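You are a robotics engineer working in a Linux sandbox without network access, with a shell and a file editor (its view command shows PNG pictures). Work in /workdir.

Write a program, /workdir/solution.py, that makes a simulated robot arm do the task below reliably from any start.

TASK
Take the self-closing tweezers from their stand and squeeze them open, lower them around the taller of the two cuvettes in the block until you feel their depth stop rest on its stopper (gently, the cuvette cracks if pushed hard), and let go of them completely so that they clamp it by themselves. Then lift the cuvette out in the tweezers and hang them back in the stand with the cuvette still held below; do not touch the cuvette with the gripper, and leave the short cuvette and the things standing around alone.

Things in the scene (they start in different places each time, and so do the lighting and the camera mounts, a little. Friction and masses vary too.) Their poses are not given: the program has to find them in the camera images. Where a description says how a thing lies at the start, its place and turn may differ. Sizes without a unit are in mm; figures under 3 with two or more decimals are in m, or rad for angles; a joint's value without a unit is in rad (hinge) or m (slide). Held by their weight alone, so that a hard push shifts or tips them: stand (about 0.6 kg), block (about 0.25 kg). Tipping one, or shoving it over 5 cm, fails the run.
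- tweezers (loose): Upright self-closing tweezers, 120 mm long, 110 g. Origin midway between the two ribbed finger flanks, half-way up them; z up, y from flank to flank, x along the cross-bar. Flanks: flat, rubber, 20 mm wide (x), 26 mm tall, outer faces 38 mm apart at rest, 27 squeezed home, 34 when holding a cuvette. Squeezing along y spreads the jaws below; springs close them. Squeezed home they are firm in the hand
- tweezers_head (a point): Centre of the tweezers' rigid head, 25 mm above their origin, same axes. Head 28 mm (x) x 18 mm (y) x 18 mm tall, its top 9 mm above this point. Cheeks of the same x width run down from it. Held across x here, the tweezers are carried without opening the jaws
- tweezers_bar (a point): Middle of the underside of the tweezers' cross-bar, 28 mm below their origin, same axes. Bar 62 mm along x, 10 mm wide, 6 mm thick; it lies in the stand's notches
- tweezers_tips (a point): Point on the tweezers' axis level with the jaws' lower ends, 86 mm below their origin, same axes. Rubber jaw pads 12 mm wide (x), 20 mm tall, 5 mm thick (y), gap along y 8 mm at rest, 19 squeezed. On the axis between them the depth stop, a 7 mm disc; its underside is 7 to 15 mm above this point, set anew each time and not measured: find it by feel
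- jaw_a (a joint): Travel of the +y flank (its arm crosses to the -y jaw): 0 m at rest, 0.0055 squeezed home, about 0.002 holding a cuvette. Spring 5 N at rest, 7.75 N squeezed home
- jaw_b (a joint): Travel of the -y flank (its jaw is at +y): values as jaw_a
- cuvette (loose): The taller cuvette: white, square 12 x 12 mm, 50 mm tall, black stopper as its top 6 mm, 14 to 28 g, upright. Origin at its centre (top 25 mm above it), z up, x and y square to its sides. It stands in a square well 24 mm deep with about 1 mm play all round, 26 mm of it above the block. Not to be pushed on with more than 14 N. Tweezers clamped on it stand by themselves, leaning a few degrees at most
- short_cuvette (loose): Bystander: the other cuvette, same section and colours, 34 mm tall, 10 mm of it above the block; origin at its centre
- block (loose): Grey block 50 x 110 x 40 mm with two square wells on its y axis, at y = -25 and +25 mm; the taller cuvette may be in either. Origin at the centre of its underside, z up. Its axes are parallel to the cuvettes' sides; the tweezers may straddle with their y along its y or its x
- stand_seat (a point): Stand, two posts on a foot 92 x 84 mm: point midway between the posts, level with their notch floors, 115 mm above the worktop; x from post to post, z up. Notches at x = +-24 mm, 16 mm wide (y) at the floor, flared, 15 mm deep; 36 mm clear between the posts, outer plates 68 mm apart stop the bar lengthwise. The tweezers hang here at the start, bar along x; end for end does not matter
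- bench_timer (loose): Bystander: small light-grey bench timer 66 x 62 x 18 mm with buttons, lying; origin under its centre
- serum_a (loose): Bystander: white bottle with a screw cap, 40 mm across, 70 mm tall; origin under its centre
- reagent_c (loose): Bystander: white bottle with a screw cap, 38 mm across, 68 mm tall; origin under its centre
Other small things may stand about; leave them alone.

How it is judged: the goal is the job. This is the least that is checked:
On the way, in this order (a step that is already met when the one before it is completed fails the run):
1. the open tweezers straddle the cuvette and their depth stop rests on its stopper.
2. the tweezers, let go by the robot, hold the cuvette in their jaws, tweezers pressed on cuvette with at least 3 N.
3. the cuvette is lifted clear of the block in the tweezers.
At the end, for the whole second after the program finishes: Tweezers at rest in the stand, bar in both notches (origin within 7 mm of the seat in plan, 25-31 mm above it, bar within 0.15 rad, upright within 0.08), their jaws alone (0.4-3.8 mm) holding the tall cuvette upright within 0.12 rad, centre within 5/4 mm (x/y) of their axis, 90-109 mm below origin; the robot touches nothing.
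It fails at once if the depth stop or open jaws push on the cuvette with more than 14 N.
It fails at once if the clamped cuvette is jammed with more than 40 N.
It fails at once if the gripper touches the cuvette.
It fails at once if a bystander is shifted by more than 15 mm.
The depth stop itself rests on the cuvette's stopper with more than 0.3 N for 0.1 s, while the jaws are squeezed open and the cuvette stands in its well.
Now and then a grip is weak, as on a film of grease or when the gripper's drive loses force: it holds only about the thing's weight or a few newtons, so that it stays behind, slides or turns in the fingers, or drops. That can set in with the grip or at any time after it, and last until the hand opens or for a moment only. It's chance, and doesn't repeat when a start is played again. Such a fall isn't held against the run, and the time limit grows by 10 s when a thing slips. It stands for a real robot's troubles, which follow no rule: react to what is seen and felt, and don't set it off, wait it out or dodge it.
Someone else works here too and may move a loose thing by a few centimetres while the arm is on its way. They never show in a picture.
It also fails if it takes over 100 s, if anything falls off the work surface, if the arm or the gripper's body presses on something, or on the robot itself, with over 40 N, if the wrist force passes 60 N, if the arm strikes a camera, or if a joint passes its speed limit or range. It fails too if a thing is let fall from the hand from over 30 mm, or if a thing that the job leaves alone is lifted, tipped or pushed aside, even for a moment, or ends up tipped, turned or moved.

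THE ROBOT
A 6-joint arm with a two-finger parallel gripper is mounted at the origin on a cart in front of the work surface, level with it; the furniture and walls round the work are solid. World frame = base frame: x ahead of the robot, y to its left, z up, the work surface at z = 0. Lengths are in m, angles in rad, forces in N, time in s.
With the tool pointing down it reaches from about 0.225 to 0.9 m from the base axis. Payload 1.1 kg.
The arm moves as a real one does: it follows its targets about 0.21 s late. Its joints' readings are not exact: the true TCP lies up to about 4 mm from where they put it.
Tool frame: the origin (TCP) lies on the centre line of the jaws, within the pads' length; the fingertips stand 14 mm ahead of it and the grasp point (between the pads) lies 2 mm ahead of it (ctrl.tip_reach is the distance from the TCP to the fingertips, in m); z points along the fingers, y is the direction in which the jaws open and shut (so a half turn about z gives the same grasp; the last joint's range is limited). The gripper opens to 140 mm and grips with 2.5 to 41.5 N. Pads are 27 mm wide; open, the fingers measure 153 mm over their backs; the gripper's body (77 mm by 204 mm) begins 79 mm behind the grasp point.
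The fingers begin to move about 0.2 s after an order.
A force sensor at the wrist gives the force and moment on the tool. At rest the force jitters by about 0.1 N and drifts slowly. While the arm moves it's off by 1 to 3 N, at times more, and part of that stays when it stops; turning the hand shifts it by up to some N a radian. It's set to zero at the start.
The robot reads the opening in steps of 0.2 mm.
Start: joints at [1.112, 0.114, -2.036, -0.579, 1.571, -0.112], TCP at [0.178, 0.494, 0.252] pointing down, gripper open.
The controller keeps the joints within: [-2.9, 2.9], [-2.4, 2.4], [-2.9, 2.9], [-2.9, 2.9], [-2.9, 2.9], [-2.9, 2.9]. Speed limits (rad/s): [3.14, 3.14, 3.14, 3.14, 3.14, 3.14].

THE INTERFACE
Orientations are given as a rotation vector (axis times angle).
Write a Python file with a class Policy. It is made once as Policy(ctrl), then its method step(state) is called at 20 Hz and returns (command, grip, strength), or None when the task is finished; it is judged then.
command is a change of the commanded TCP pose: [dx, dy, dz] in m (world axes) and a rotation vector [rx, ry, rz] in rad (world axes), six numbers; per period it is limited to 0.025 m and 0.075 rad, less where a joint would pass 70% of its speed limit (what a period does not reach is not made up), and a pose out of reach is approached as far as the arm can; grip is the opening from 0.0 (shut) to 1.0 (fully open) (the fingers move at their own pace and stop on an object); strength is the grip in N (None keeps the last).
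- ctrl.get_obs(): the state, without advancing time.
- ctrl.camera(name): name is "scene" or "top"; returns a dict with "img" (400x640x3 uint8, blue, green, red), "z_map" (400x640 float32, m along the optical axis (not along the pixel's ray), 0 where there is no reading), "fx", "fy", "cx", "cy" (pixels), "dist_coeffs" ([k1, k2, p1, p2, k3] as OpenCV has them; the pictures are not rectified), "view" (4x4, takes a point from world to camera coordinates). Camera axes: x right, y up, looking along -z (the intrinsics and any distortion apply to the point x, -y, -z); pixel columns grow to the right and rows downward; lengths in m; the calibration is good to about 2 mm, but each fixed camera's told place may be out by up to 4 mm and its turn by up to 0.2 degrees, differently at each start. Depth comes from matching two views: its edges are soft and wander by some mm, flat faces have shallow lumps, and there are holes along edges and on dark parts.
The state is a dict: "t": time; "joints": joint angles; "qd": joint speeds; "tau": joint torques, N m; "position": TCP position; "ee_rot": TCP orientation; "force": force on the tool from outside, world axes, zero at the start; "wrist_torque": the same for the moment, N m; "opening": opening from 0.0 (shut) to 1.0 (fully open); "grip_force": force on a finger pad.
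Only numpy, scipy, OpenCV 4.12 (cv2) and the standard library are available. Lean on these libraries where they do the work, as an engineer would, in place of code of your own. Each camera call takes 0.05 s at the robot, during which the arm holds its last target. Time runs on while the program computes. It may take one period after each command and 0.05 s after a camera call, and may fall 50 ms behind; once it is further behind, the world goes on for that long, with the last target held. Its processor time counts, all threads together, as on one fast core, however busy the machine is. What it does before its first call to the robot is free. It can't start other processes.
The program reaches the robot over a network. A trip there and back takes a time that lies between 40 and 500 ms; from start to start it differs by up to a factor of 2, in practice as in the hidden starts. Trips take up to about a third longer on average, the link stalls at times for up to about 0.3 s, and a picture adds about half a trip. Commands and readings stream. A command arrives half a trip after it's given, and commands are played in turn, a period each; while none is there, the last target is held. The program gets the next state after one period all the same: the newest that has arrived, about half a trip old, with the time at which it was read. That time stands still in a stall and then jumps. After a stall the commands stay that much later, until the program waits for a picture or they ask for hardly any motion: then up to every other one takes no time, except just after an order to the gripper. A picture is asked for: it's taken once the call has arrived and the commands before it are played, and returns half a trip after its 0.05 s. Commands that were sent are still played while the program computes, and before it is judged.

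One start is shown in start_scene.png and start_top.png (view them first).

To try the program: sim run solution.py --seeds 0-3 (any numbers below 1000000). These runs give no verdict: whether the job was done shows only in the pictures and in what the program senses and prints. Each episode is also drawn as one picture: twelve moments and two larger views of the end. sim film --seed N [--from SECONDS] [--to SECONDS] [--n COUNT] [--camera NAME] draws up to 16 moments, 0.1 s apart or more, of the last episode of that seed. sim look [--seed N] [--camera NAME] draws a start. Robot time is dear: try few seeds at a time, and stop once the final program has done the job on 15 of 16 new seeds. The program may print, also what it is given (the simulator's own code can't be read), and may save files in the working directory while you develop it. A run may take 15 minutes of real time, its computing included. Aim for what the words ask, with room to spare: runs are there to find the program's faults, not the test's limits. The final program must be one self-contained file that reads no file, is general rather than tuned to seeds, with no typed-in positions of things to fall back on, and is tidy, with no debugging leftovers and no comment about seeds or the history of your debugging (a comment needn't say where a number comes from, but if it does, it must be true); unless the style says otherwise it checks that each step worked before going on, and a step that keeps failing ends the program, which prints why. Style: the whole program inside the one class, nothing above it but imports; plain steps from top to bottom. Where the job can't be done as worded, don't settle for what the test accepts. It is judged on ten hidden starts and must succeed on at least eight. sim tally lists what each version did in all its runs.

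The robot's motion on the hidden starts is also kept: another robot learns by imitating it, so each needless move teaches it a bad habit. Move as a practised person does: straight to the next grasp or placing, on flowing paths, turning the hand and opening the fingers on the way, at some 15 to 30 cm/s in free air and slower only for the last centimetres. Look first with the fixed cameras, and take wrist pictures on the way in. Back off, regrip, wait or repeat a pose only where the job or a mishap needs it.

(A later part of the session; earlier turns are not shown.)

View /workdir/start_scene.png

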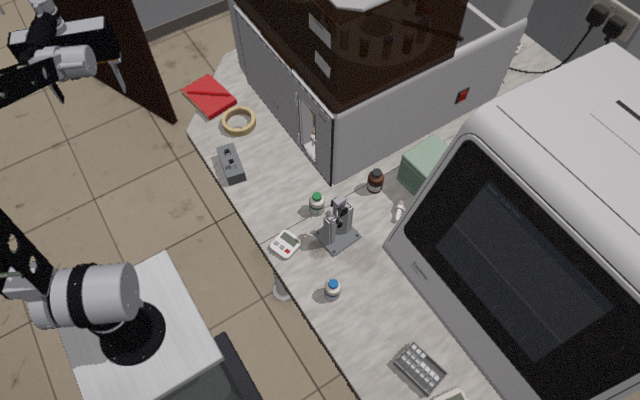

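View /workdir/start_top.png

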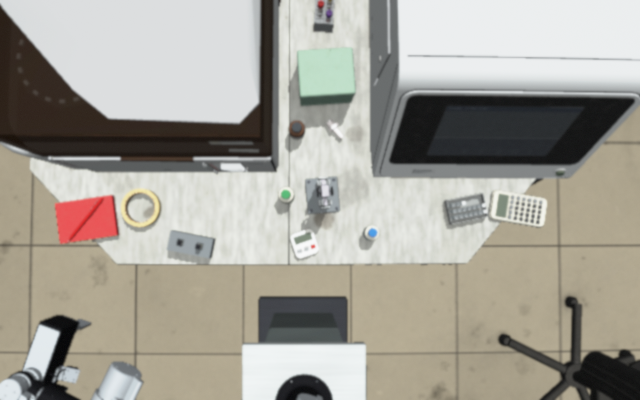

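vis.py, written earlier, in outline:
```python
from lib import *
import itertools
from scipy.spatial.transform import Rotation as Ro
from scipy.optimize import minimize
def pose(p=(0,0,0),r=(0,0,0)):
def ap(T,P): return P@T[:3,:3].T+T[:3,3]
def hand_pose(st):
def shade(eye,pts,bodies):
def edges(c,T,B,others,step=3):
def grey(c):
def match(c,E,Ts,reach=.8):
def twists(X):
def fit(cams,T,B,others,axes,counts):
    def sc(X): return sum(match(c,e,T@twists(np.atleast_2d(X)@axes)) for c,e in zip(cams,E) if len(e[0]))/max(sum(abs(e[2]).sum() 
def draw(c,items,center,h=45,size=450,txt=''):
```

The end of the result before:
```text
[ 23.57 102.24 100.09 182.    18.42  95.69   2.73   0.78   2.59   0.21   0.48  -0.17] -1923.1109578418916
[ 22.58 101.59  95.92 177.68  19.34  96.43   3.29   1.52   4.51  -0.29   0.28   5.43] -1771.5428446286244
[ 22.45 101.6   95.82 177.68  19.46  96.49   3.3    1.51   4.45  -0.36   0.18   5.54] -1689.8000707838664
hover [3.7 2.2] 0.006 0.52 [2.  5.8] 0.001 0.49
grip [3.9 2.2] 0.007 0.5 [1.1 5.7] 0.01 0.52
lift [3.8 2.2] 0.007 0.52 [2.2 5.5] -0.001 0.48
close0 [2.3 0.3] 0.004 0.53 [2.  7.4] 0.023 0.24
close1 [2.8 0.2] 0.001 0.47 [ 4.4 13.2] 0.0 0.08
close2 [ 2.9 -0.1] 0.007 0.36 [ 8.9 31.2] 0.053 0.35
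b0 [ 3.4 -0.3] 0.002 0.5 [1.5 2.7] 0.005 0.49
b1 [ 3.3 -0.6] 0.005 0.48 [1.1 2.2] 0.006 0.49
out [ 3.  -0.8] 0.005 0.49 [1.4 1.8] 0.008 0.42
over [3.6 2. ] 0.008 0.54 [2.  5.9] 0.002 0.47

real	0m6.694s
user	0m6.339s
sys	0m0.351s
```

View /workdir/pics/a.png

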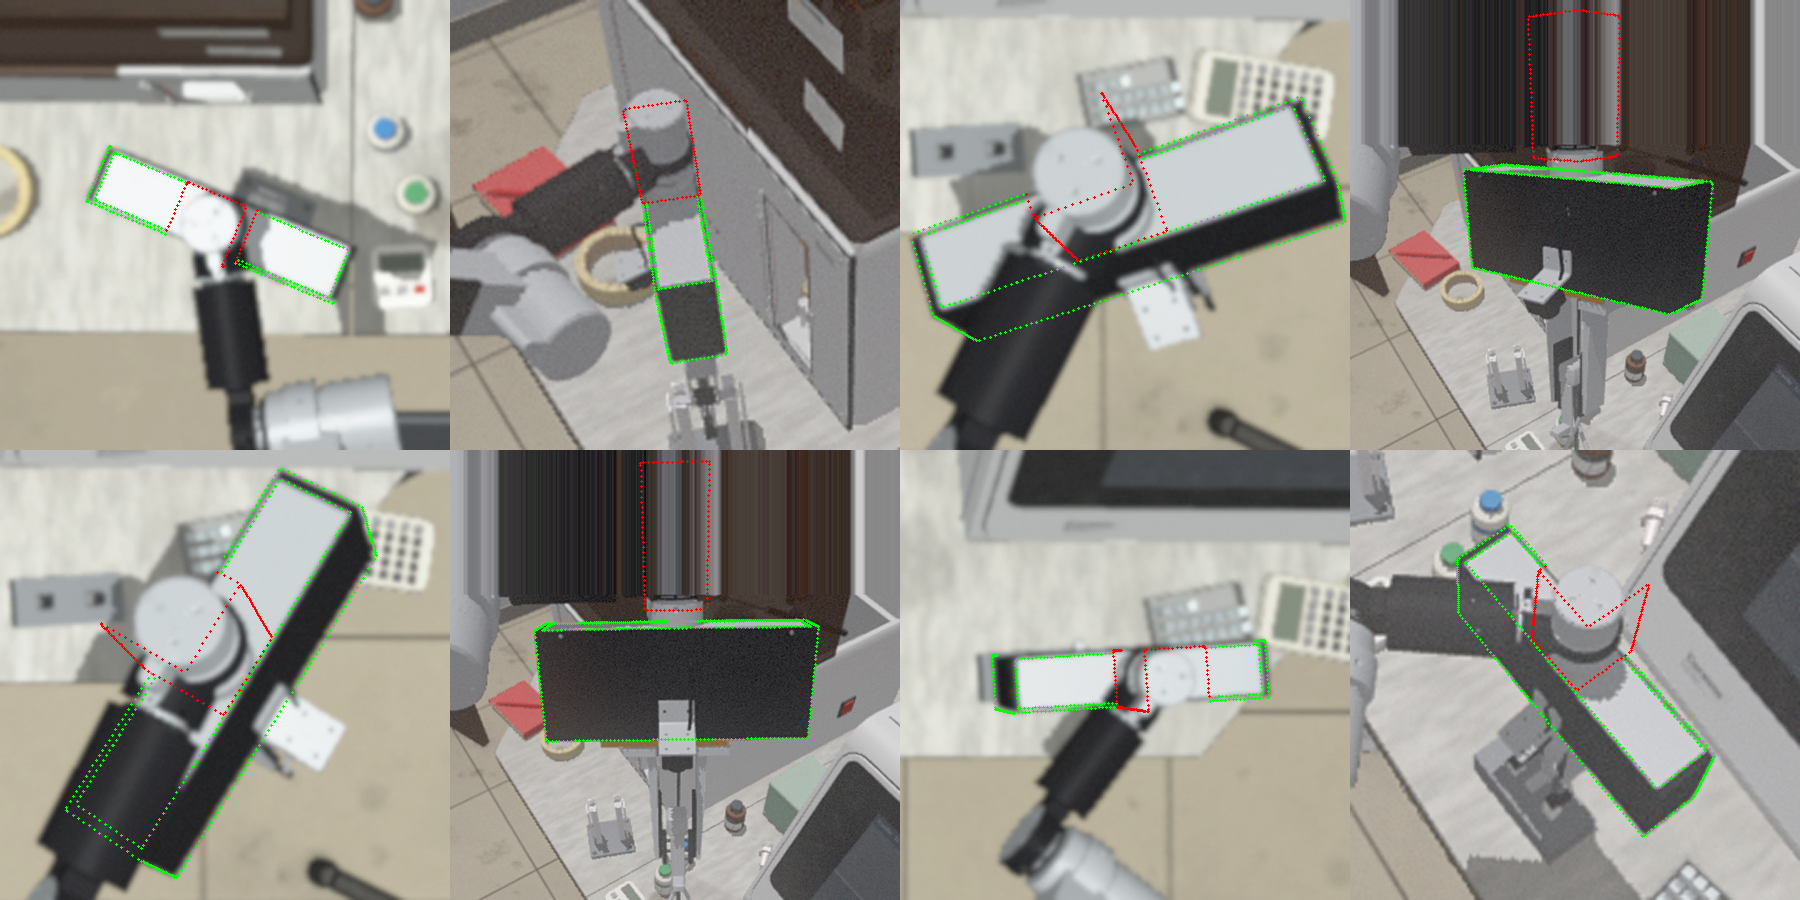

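```bash
cd /workdir; cat > models.py <<'E'
from vis import *
HAND=[(0,0,140.5,22.5,101.6,41,.15,.15),(0,0,181.5,19.5,96.5,.05,.95,.95)]
def hand_rest(gap): return [(0,0,225,24,24,43,.8,.5),(-45,0,100,23,14,12,.6,.4)]+[(0,s*(gap/2+3.5),8,13.5,3.5,22,.5,.45) for s in(1,-1)]+[(0,s*(gap/2+7),65,16,7,35,.5,.45) for s in(1,-1)]
def STAND(h=8): return [(0,0,h/2,46,42,h/2,.5,.25)]
POSTS=[(s*24,0,62,6,10,56,.9,.45) for s in(1,-1)]+[(s*35.5,0,69,1.5,12,61,.9,.55) for s in(1,-1)]
def TW(q=0):
    return [(0,0,25,14,9,9,.9,.5)]+[b for s in(1,-1) for b in((s*13,0,-6,1,5.5,22,.9,.5),(s*22.5,0,-25,8.5,5,3,.8,.5),(0,s*(17-q),0,10,2,13,.15,.15),(0,s*(6.5+q),-76,6,2.5,10,.15,.15))]+[(0,0,-45,1.6,1.6,30,.2,.2)]
BLOCK=[(0,0,20,25,55,20,.55,.3)]
def cuv(y,top): return [(0,y,top-3,5.5,5.5,3,.15,.15),(0,y,(top+34)/2,6,6,(top-46)/2,.6,.55)]
def BL(): return BLOCK+cuv(25,66)+cuv(-25,50)
E
cat > v.py <<'E'
from models import *
ims=[];ims2=[]
for i in range(6):
    d=pickle.load(open(f'data/p{i}.pkl','rb'));s,b=rough(d['top0'])
    S=pose((*s[:2],0),(0,0,s[2]));
    print('--',i)
    for cam in('top0','scene0'):
        c=d[cam]
        oth=[(S,POSTS),(S@pose((0,0,.143)),TW())]
        T,sc,x=fit([c],S,STAND(),oth,[X*.002,Y*.002,RZ*.03],[5,5,2])
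        T2,sc2,x2=fit([c],T@pose((0,0,.143)),TW(),[(T,STAND()+POSTS)],[X*.001,Y*.001],[4,4])
        print(cam,'stand',(x[:2]*1e3).round(1),x[5].round(3),sc.round(2),'tw',(x2[:2]*1e3).round(1),sc2.round(2),[fit([c],T,STAND(h),oth,[X*.002,Y*.002,RZ*.03],[0,0,0])[1].round(3) for h in(4,6,8,10,12)])
        ims.append(draw(c,[(T,STAND()),(T,POSTS),(T2,TW())],ap(T,np.array([0,0,.08])),36))
        r=[fit([c],pose((*b[:2],0),(0,0,b[2]+k*np.pi)),BL(),[],[X*.002,Y*.002,RZ*.03],[7,7,2]) for k in(0,1)]
        k=np.argmax([a[1] for a in r]);T=r[k][0]
        c1=fit([c],T,cuv(25,66),[(T,BLOCK)],[X*.001,Y*.001],[3,3]);c2=fit([c],T,cuv(-25,50),[(T,BLOCK)],[X*.001,Y*.001],[3,3])
        print('      block',k,[a[1].round(3) for a in r],(T[:2,3]*1e3).round(1),Ro.from_matrix(T[:3,:3]).as_rotvec()[2].round(3),(c1[2][:2]*1e3).round(1),c1[1].round(2),(c2[2][:2]*1e3).round(1))
        ims2.append(draw(c,[(T,BL())],ap(T,np.array([0,0,.03])),30))
sheet(ims,4);sheet(ims2,4,'pics/b.png')
E
time python3 v.py
```

View /workdir/pics/a.png

View /workdir/pics/b.png

```text
-- 0
top0 stand [ 0.6 -0.9] 0.009 0.27 tw [-0.7 -0.2] 0.29 [np.float64(0.285), np.float64(0.287), np.float64(0.268), np.float64(0.284), np.float64(0.285)]
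      block 0 [np.float64(0.257), np.float64(0.253)] [448.7 159.5] -0.192 [ 3.9 -1.6] 0.41 [ 3.1 -0.7]
scene0 stand [ 3.9 -5.5] 0.018 0.21 tw [-2.3 -1.7] 0.41 [np.float64(0.182), np.float64(0.2), np.float64(0.212), np.float64(0.222), np.float64(0.228)]
      block 0 [np.float64(0.416), np.float64(0.305)] [456.  153.7] -0.197 [1.1 0.2] 0.51 [0.8 0.2]
-- 1
top0 stand [0.3 1.4] -0.005 0.32 tw [-0.6  0.4] 0.38 [np.float64(0.323), np.float64(0.326), np.float64(0.318), np.float64(0.321), np.float64(0.324)]
      block 0 [np.float64(0.241), np.float64(0.237)] [ 552.5 -134.3] -0.113 [-1.4 -0.1] 0.4 [-0.9 -0.3]
scene0 stand [-6.5  3.2] 0.012 0.39 tw [ 1.  -0.7] 0.4 [np.float64(0.348), np.float64(0.374), np.float64(0.389), np.float64(0.395), np.float64(0.381)]
      block 0 [np.float64(0.481), np.float64(0.337)] [ 546.8 -129.6] -0.123 [-0.4  0.1] 0.5 [0.1 0.1]
-- 2
top0 stand [0.5 0.4] -0.008 0.32 tw [-0.4 -0.3] 0.33 [np.float64(0.436), np.float64(0.453), np.float64(0.318), np.float64(0.319), np.float64(0.32)]
      block 1 [np.float64(0.395), np.float64(0.411)] [ 444.7 -246.4] -3.073 [ 0.3 -0.5] 0.38 [ 0.3 -0.2]
scene0 stand [-4.2  1.1] -0.002 0.41 tw [0.1 0.1] 0.34 [np.float64(0.378), np.float64(0.396), np.float64(0.407), np.float64(0.394), np.float64(0.387)]
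      block 1 [np.float64(0.397), np.float64(0.449)] [ 439.5 -245.1] -3.078 [0.2 0.2] 0.42 [-0.3 -0.2]
-- 3
top0 stand [-0.1 -1.8] -0.003 0.23 tw [1.  1.5] 0.36 [np.float64(0.205), np.float64(0.209), np.float64(0.229), np.float64(0.233), np.float64(0.238)]
      block 1 [np.float64(0.335), np.float64(0.342)] [481.4 223.8] 2.837 [-1.7  1.8] 0.46 [-0.7  0.8]
scene0 stand [3.6 3.1] -0.016 0.28 tw [-1.2 -1.1] 0.37 [np.float64(0.2), np.float64(0.247), np.float64(0.268), np.float64(0.296), np.float64(0.316)]
      block 1 [np.float64(0.288), np.float64(0.411)] [484. 225.] 2.844 [0.8 0.2] 0.53 [ 0.4 -0.6]
-- 4
top0 stand [0.4 0.8] 0.0 0.32 tw [ 0.1 -0.7] 0.36 [np.float64(0.334), np.float64(0.336), np.float64(0.32), np.float64(0.322), np.float64(0.324)]
      block 0 [np.float64(0.288), np.float64(0.285)] [ 484.3 -104.7] -0.011 [ 1.3 -0.2] 0.45 [ 1.7 -0.6]
scene0 stand [-0.6  0.5] 0.007 0.47 tw [ 0.8 -1.4] 0.35 [np.float64(0.427), np.float64(0.459), np.float64(0.473), np.float64(0.472), np.float64(0.456)]
      block 0 [np.float64(0.489), np.float64(0.423)] [ 486.8 -107. ] -0.016 [ 0.6 -0.1] 0.44 [0.5 0.5]
-- 5
top0 stand [ 0.8 -2.3] 0.005 0.17 tw [0.2 1.1] 0.4 [np.float64(0.294), np.float64(0.298), np.float64(0.172), np.float64(0.176), np.float64(0.181)]
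      block 1 [np.float64(0.286), np.float64(0.299)] [453.1 160.5] 2.605 [-0.9  0.3] 0.46 [0.1 1.1]
scene0 stand [5.6 0.1] 0.011 0.27 tw [-1.5 -1.7] 0.42 [np.float64(0.198), np.float64(0.238), np.float64(0.272), np.float64(0.297), np.float64(0.316)]
      block 1 [np.float64(0.432), np.float64(0.532)] [454.  159.6] 2.602 [-0.2 -1.1] 0.51 [-0.2 -0.5]

real	0m3.129s
user	0m3.063s
sys	0m0.309s
```

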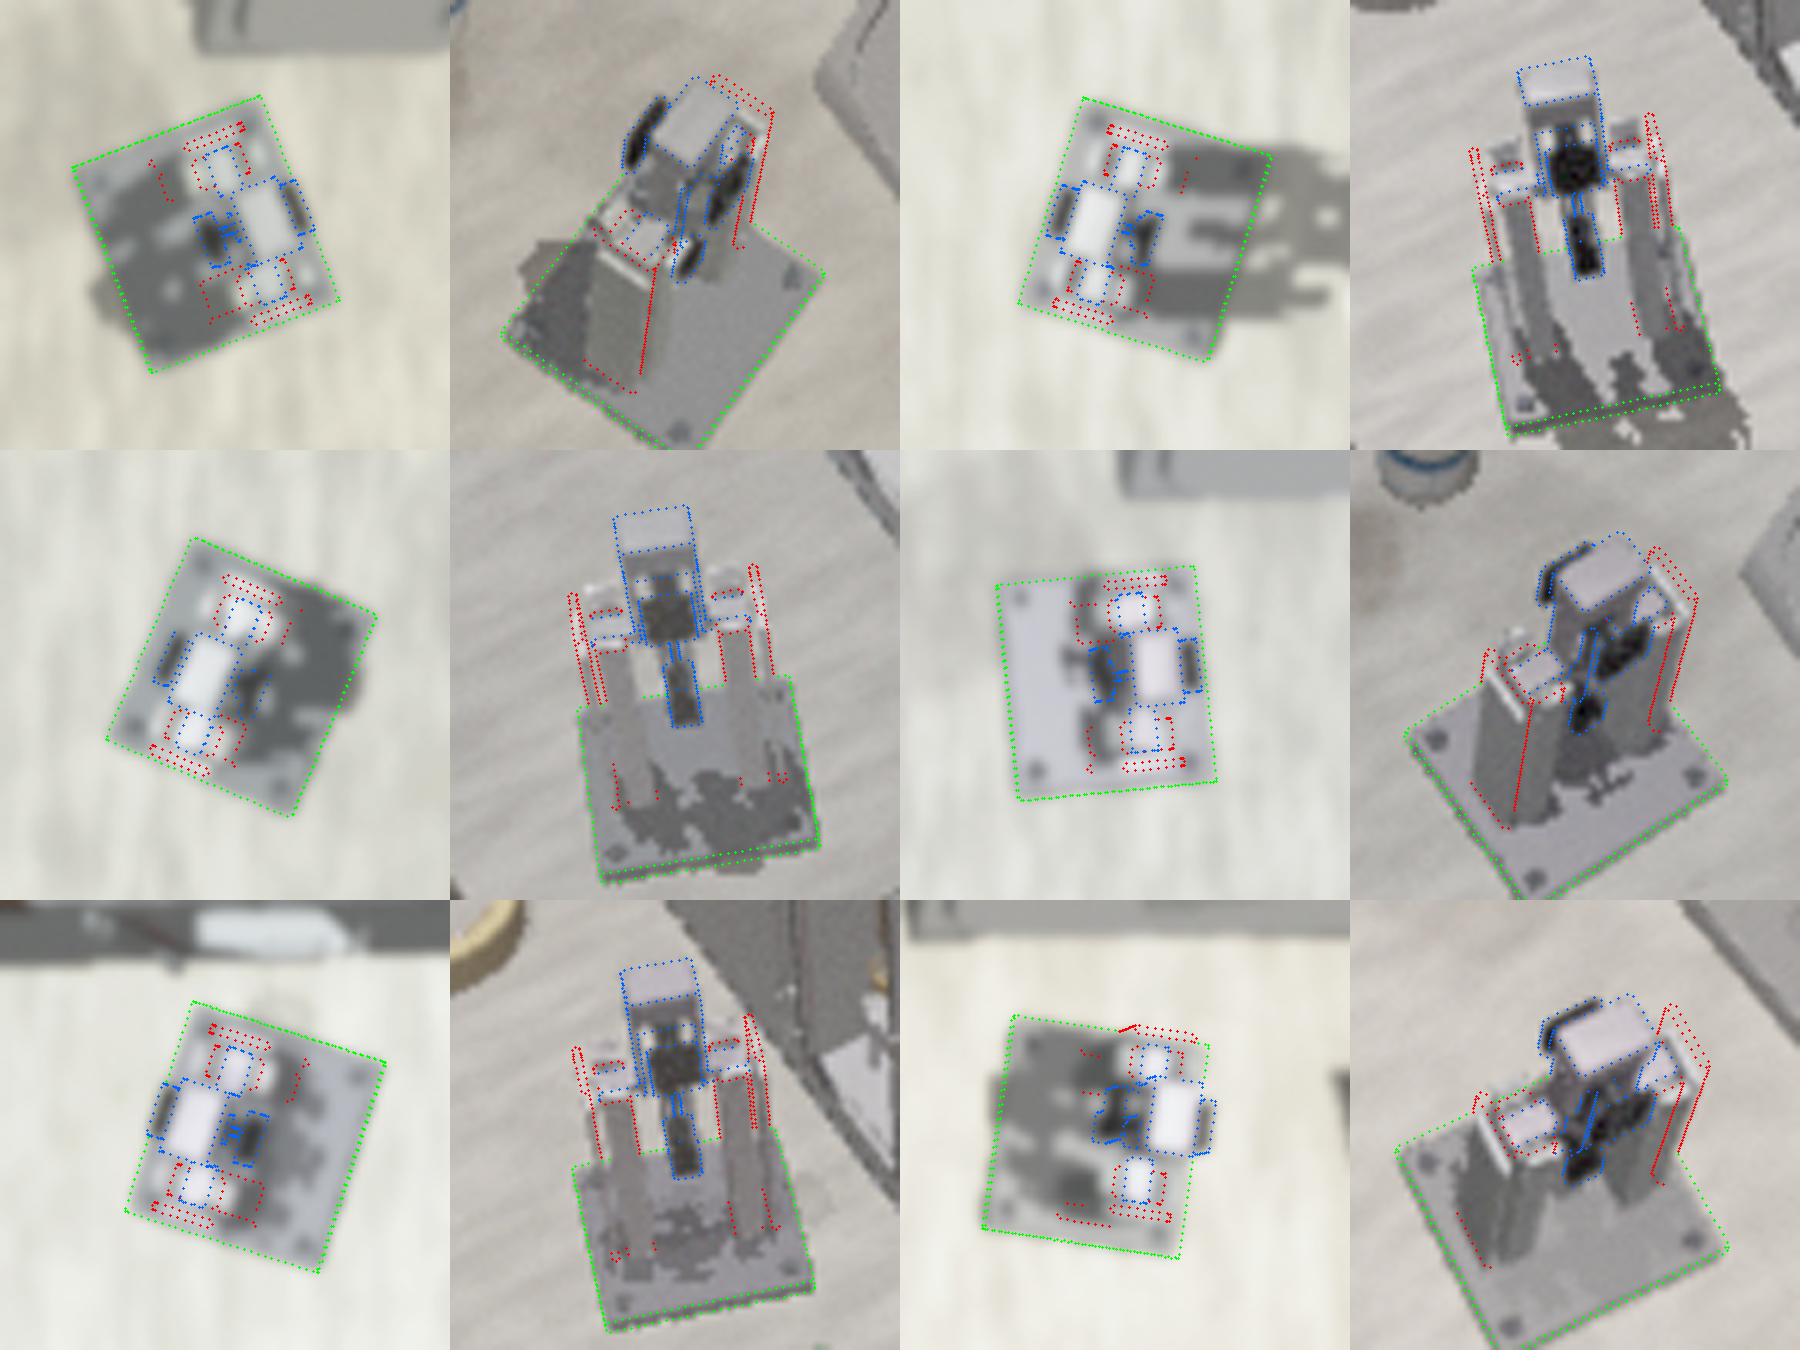

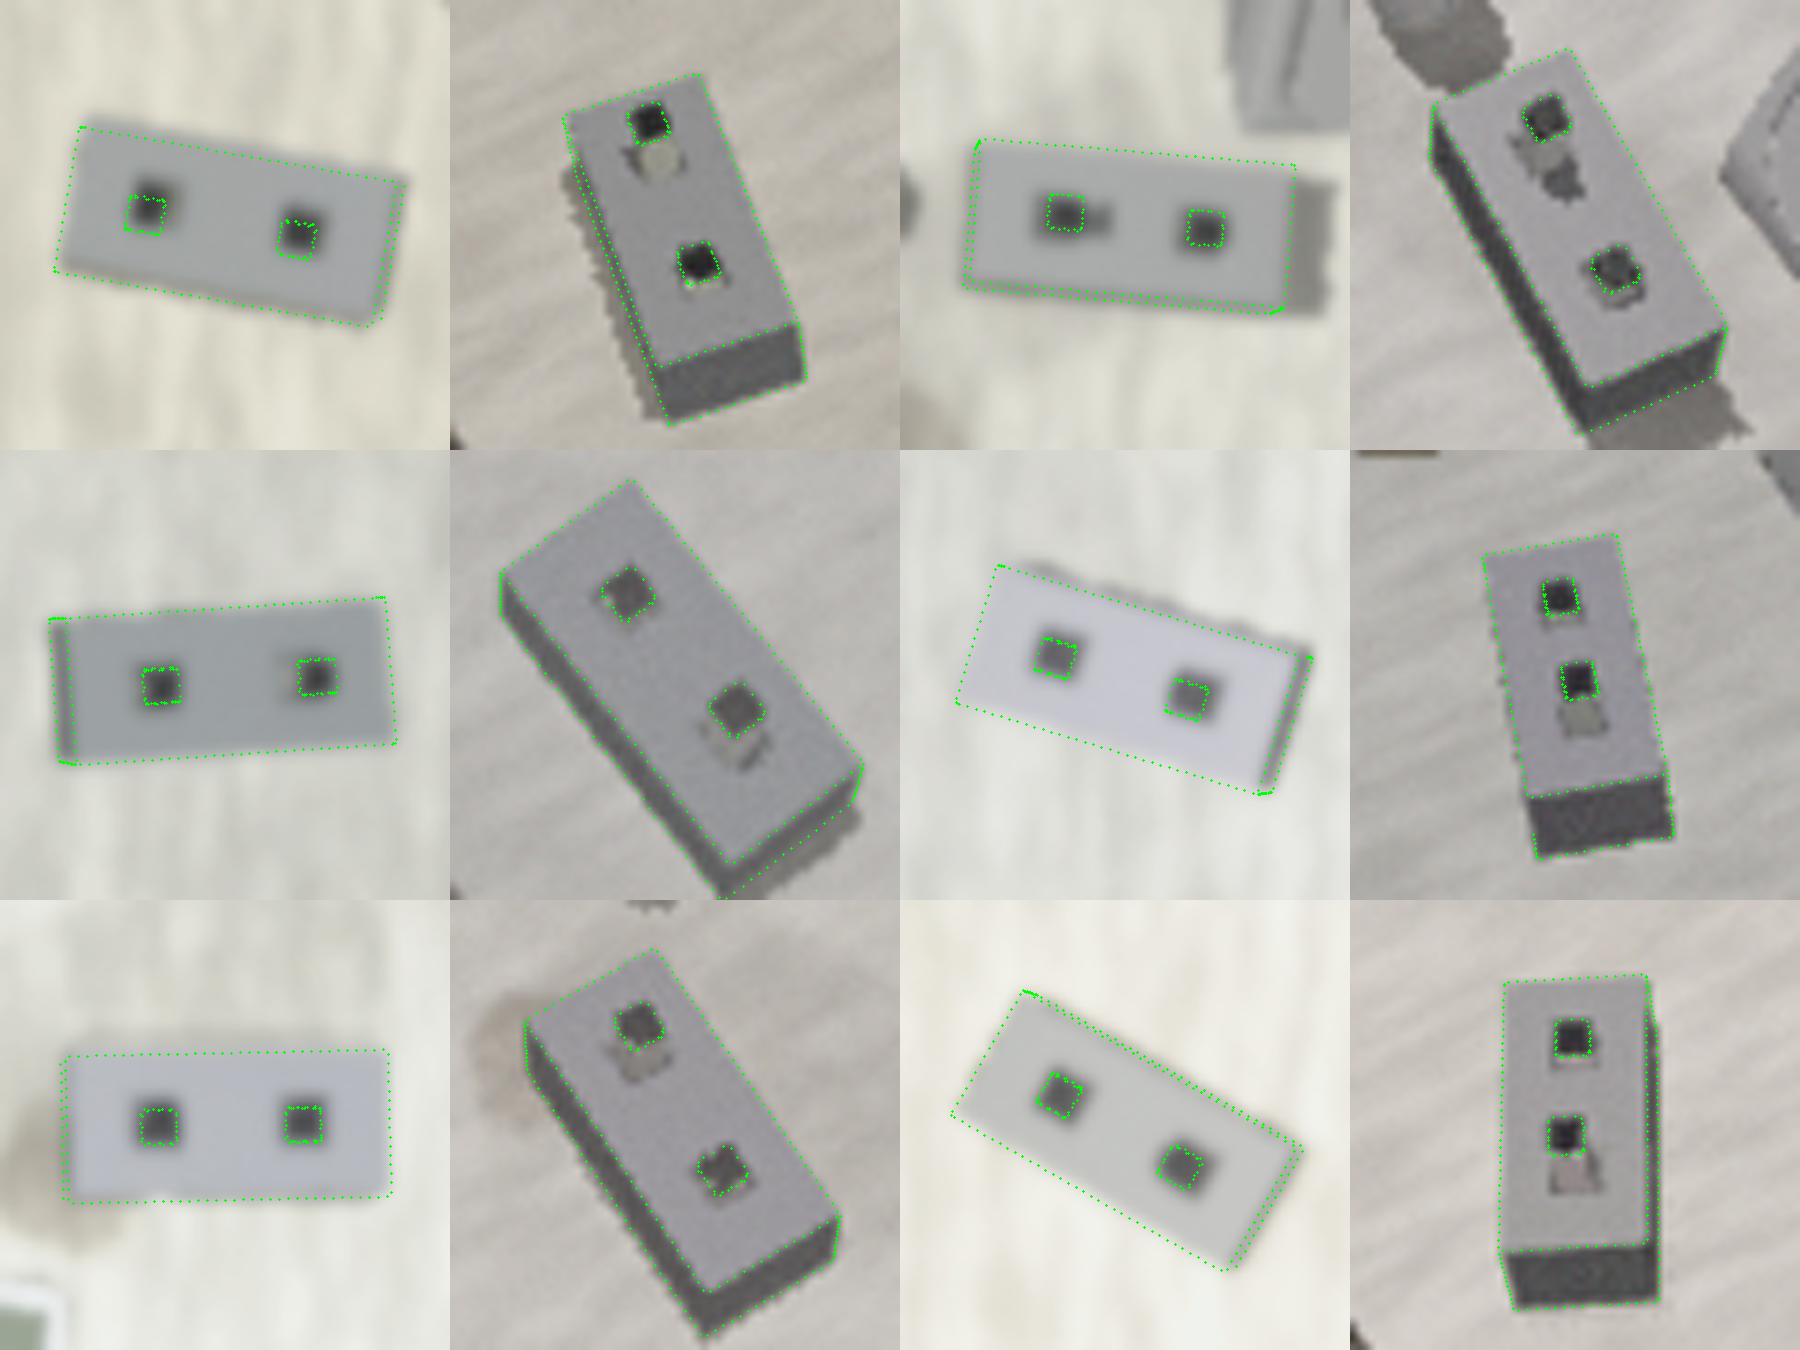

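```bash
cd /workdir; cat > v.py <<'E'
from models import *
log,pics=pickle.load(open('data/e0.pk','rb'))
ims=[]
c=pics['start']['scene']
Bk=fit([c],pose((.4395,-.2451,0),(0,0,-3.078)),BL(),[],[X*.002,Y*.002,RZ*.03],[2,2,2])[0]
S=fit([c],pose((.4625,.133,.143),(0,0,-.39)),TW(),[],[X*.002,Y*.002],[2,2])[0];print(S[:3,3])
cu=ap(Bk,np.array([0,.025,.066]));print('cuv',cu)
CUV=[(0,0,-81,5.5,5.5,3,.15,.15),(0,0,-106,6,6,22,.6,.55)]
for n in['lift','b0','b1','touch','free','head0','head1','out','over','in']:
    c=pics[n]['scene'];st=pics[n]['st'];H=hand_pose(st);H=fit([c],H,HAND,[(H,hand_rest(27))],[X*.002,Y*.002],[4,4])[0]
    oth=[(H,HAND+hand_rest(st['opening']*140)),(Bk,BLOCK+cuv(-25,50)+(cuv(25,66) if n[0] in'bt' else []))]
    if n in('lift','b0','b1','touch'):
        T=H@pose((0,0,-.0047));B=TW(5.5);r=fit([c],T,B,oth,[X*.0015,Y*.0015],[6,6]);r2=fit([c],T,B,oth,[X*.0015,Z*.0015,RY*.03],[6,6,3]);print(r2[2],r2[1])
    elif n in('free','head0'):
        T=Bk@pose((0,.025,.144),(0,0,np.pi));B=TW(2);r=fit([c],T,B,oth,[(RY+.128*X)*.02,(RX-.128*Y)*.02,X*.0015],[8,8,4])
    else:
        T=H@pose((0,0,-.029));B=TW(2)+CUV;r=fit([c],T,B,oth,[X*.002,Z*.002,RY*.03],[8,4,8])
    print(n,r[2],r[1].round(2),'tips',ap(r[0],np.array([0,0,-.086])))
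    ims.append(draw(c,[(r[0],B)]+oth,ap(T,np.array([0,0,-.05])),30,txt=n))
sheet(ims,4)
E
time python3 v.py
```

View /workdir/pics/a.png

```text
[0.4636 0.1349 0.143 ]
cuv [ 0.4411 -0.27    0.066 ]
[-0.0023  0.      0.0023  0.      0.0017  0.    ] 0.44685177677959176
lift [-0.0024  0.0019  0.      0.      0.      0.    ] 0.45 tips [0.4643 0.1369 0.17  ]
[-0.0005  0.     -0.0023  0.      0.0168  0.    ] 0.37517775650994817
b0 [-0.0014 -0.0006  0.      0.      0.      0.    ] 0.37 tips [ 0.4195 -0.219   0.2101]
[-0.0002  0.     -0.0039  0.      0.0033  0.    ] 0.2517689654511865
b1 [-0.0011 -0.0012  0.      0.      0.      0.    ] 0.23 tips [ 0.443  -0.2679  0.0851]
[-0.0001  0.     -0.0058  0.      0.021   0.    ] 0.23281127772162483
touch [-0.0013 -0.0014  0.      0.      0.      0.    ] 0.2 tips [ 0.4455 -0.2708  0.0577]
free [-0.0166  0.0014  0.     -0.0108 -0.1633  0.    ] 0.2 tips [ 0.4385 -0.2697  0.0591]
head0 [-0.0167  0.0008  0.     -0.0064 -0.1646  0.    ] 0.2 tips [ 0.4384 -0.2699  0.0592]
head1 [-0.0179  0.     -0.0067  0.     -0.1609  0.    ] 0.25 tips [ 0.4397 -0.2675  0.0525]
out [-0.0168  0.     -0.0073  0.     -0.1434  0.    ] 0.27 tips [ 0.4397 -0.2674  0.1893]
over [-0.0191  0.      0.0015  0.     -0.1499  0.    ] 0.38 tips [0.46   0.1367 0.1982]
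in [-0.0195  0.      0.0018  0.     -0.1647  0.    ] 0.38 tips [0.4612 0.137  0.0887]

real	0m1.798s
user	0m1.996s
sys	0m0.348s
```

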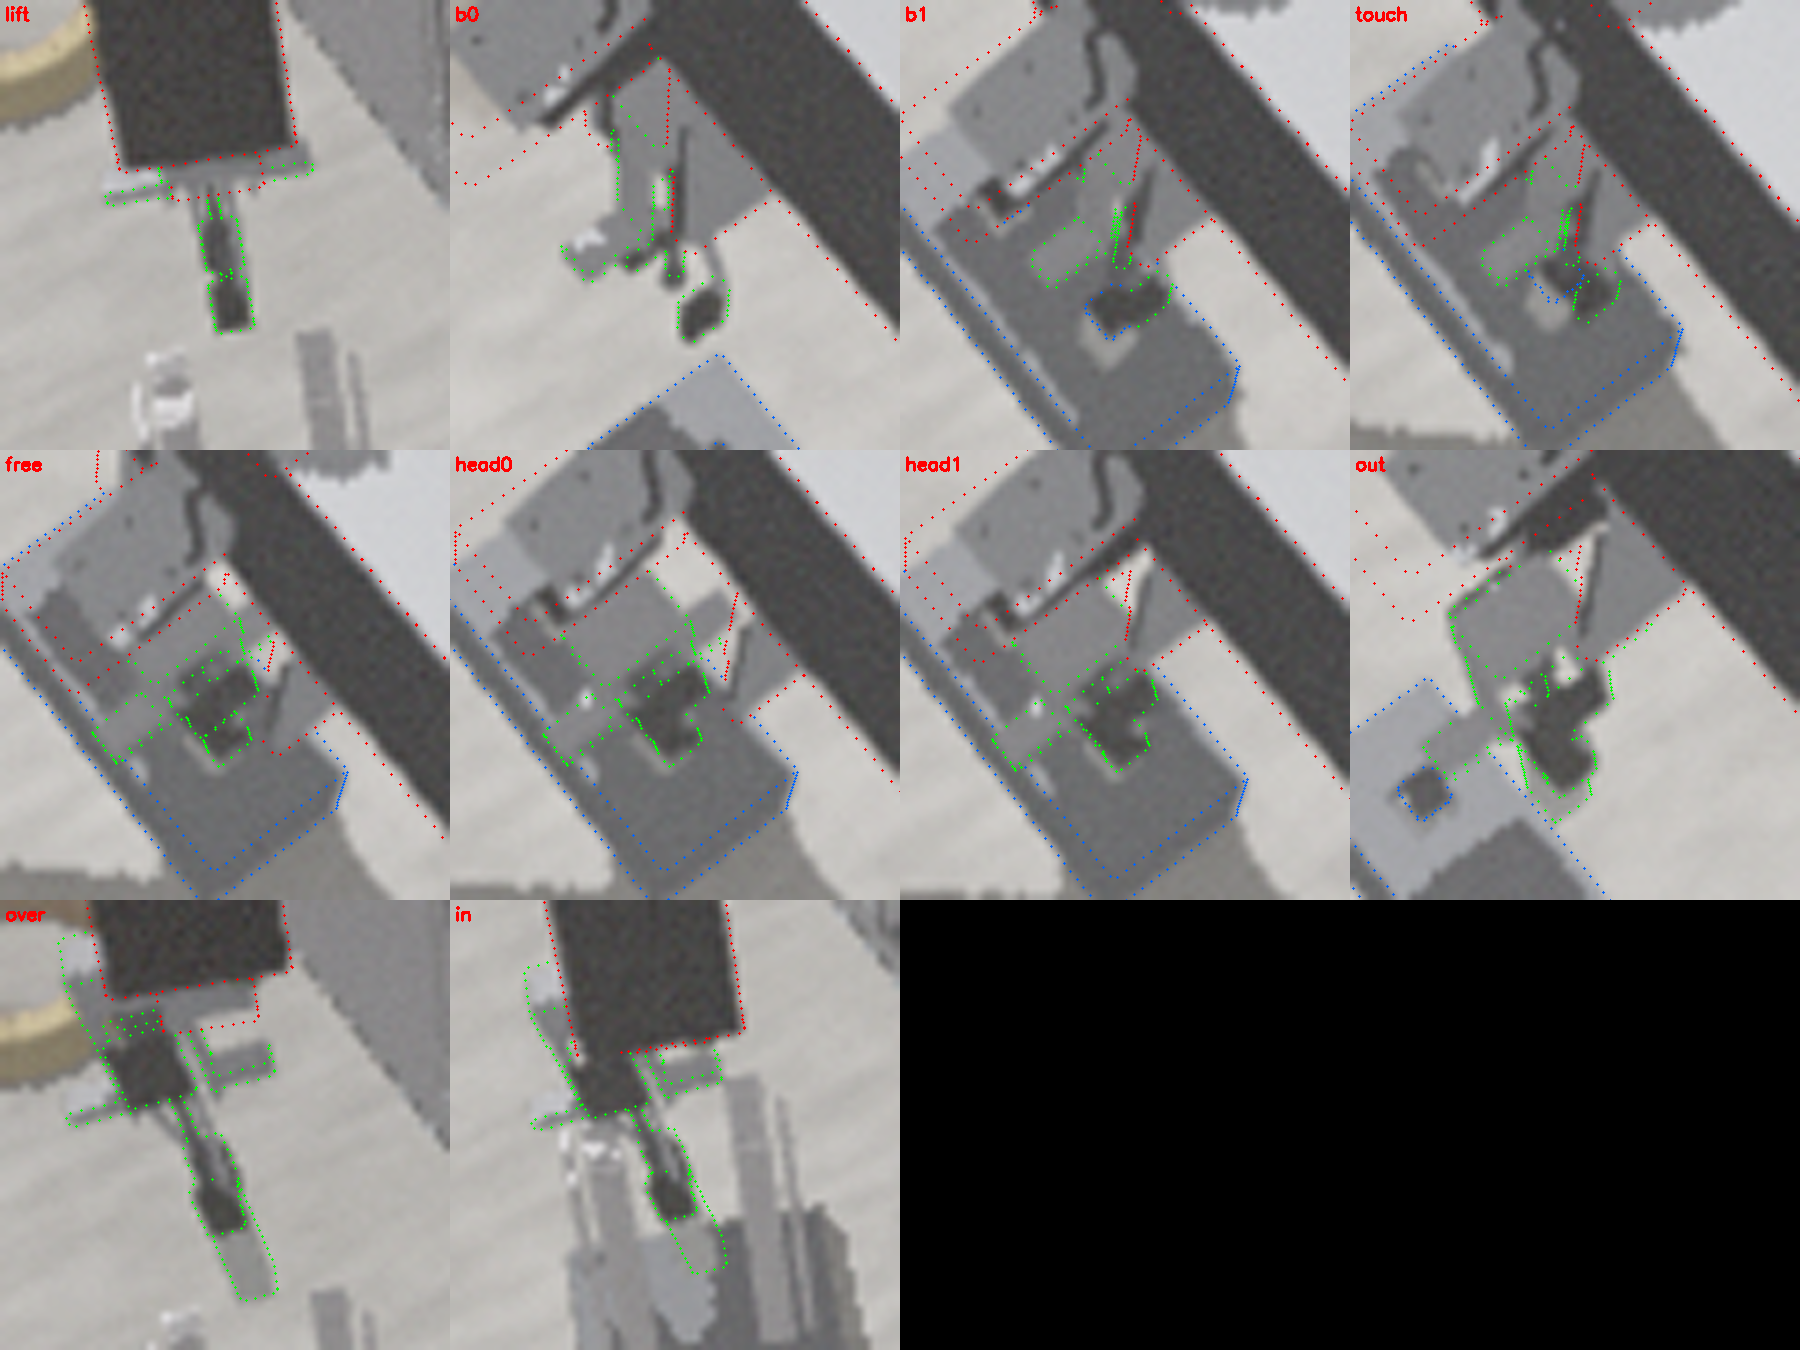

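```bash
cd /workdir; cat > v.py <<'E'
from models import *
log,pics=pickle.load(open('data/e0.pk','rb'))
ims=[]
c=dict(pics['b1']['scene']);c['img']=np.mean([pics[n]['scene']['img'] for n in('b1','touch','free','head0','head1')],0).astype(np.uint8)
def grid(c,T):
    # orthographic re-projections on the planes y=-10 (xz) with 10 mm ticks
    x,z=np.meshgrid(np.arange(-60,60,.2),np.arange(190,-10,-.2))
    uv=proj(c,ap(T,np.stack([x,x*0-10,z],-1)/1e3)).astype(np.float32)
    im=cv2.remap(c['img'],uv,None,cv2.INTER_CUBIC)
    im[::50,::10]=(0,0,255);im[::10,::50]=(0,0,255);return im
def gridx(c,T):
    x,z=np.meshgrid(np.arange(60,-60,-.2),np.arange(190,-10,-.2))
    uv=proj(c,ap(T,np.stack([x*0-37,x,z],-1)/1e3)).astype(np.float32)
    im=cv2.remap(c['img'],uv,None,cv2.INTER_CUBIC)
    im[::50,::10]=(0,0,255);im[::10,::50]=(0,0,255);return im
ims.append(grid(c,pose((.4636,.1349,0),(0,0,-.39))))
for i in(3,5):
    d=pickle.load(open(f'data/p{i}.pkl','rb'));s,b=rough(d['top0']);c=d['scene0'];c['img']=np.mean([d['scene%d'%j]['img'] for j in range(3)],0).astype(np.uint8)
    T=fit([c],pose((*s[:2],.143),(0,0,s[2])),TW(),[],[X*.002,Y*.002],[4,4])[0]@pose((0,0,-.143))
    ims.append(gridx(c,T))
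sheet(ims,3)
E
time python3 v.py
```

View /workdir/pics/a.png

```text

real	0m1.272s
user	0m1.366s
sys	0m0.299s
```

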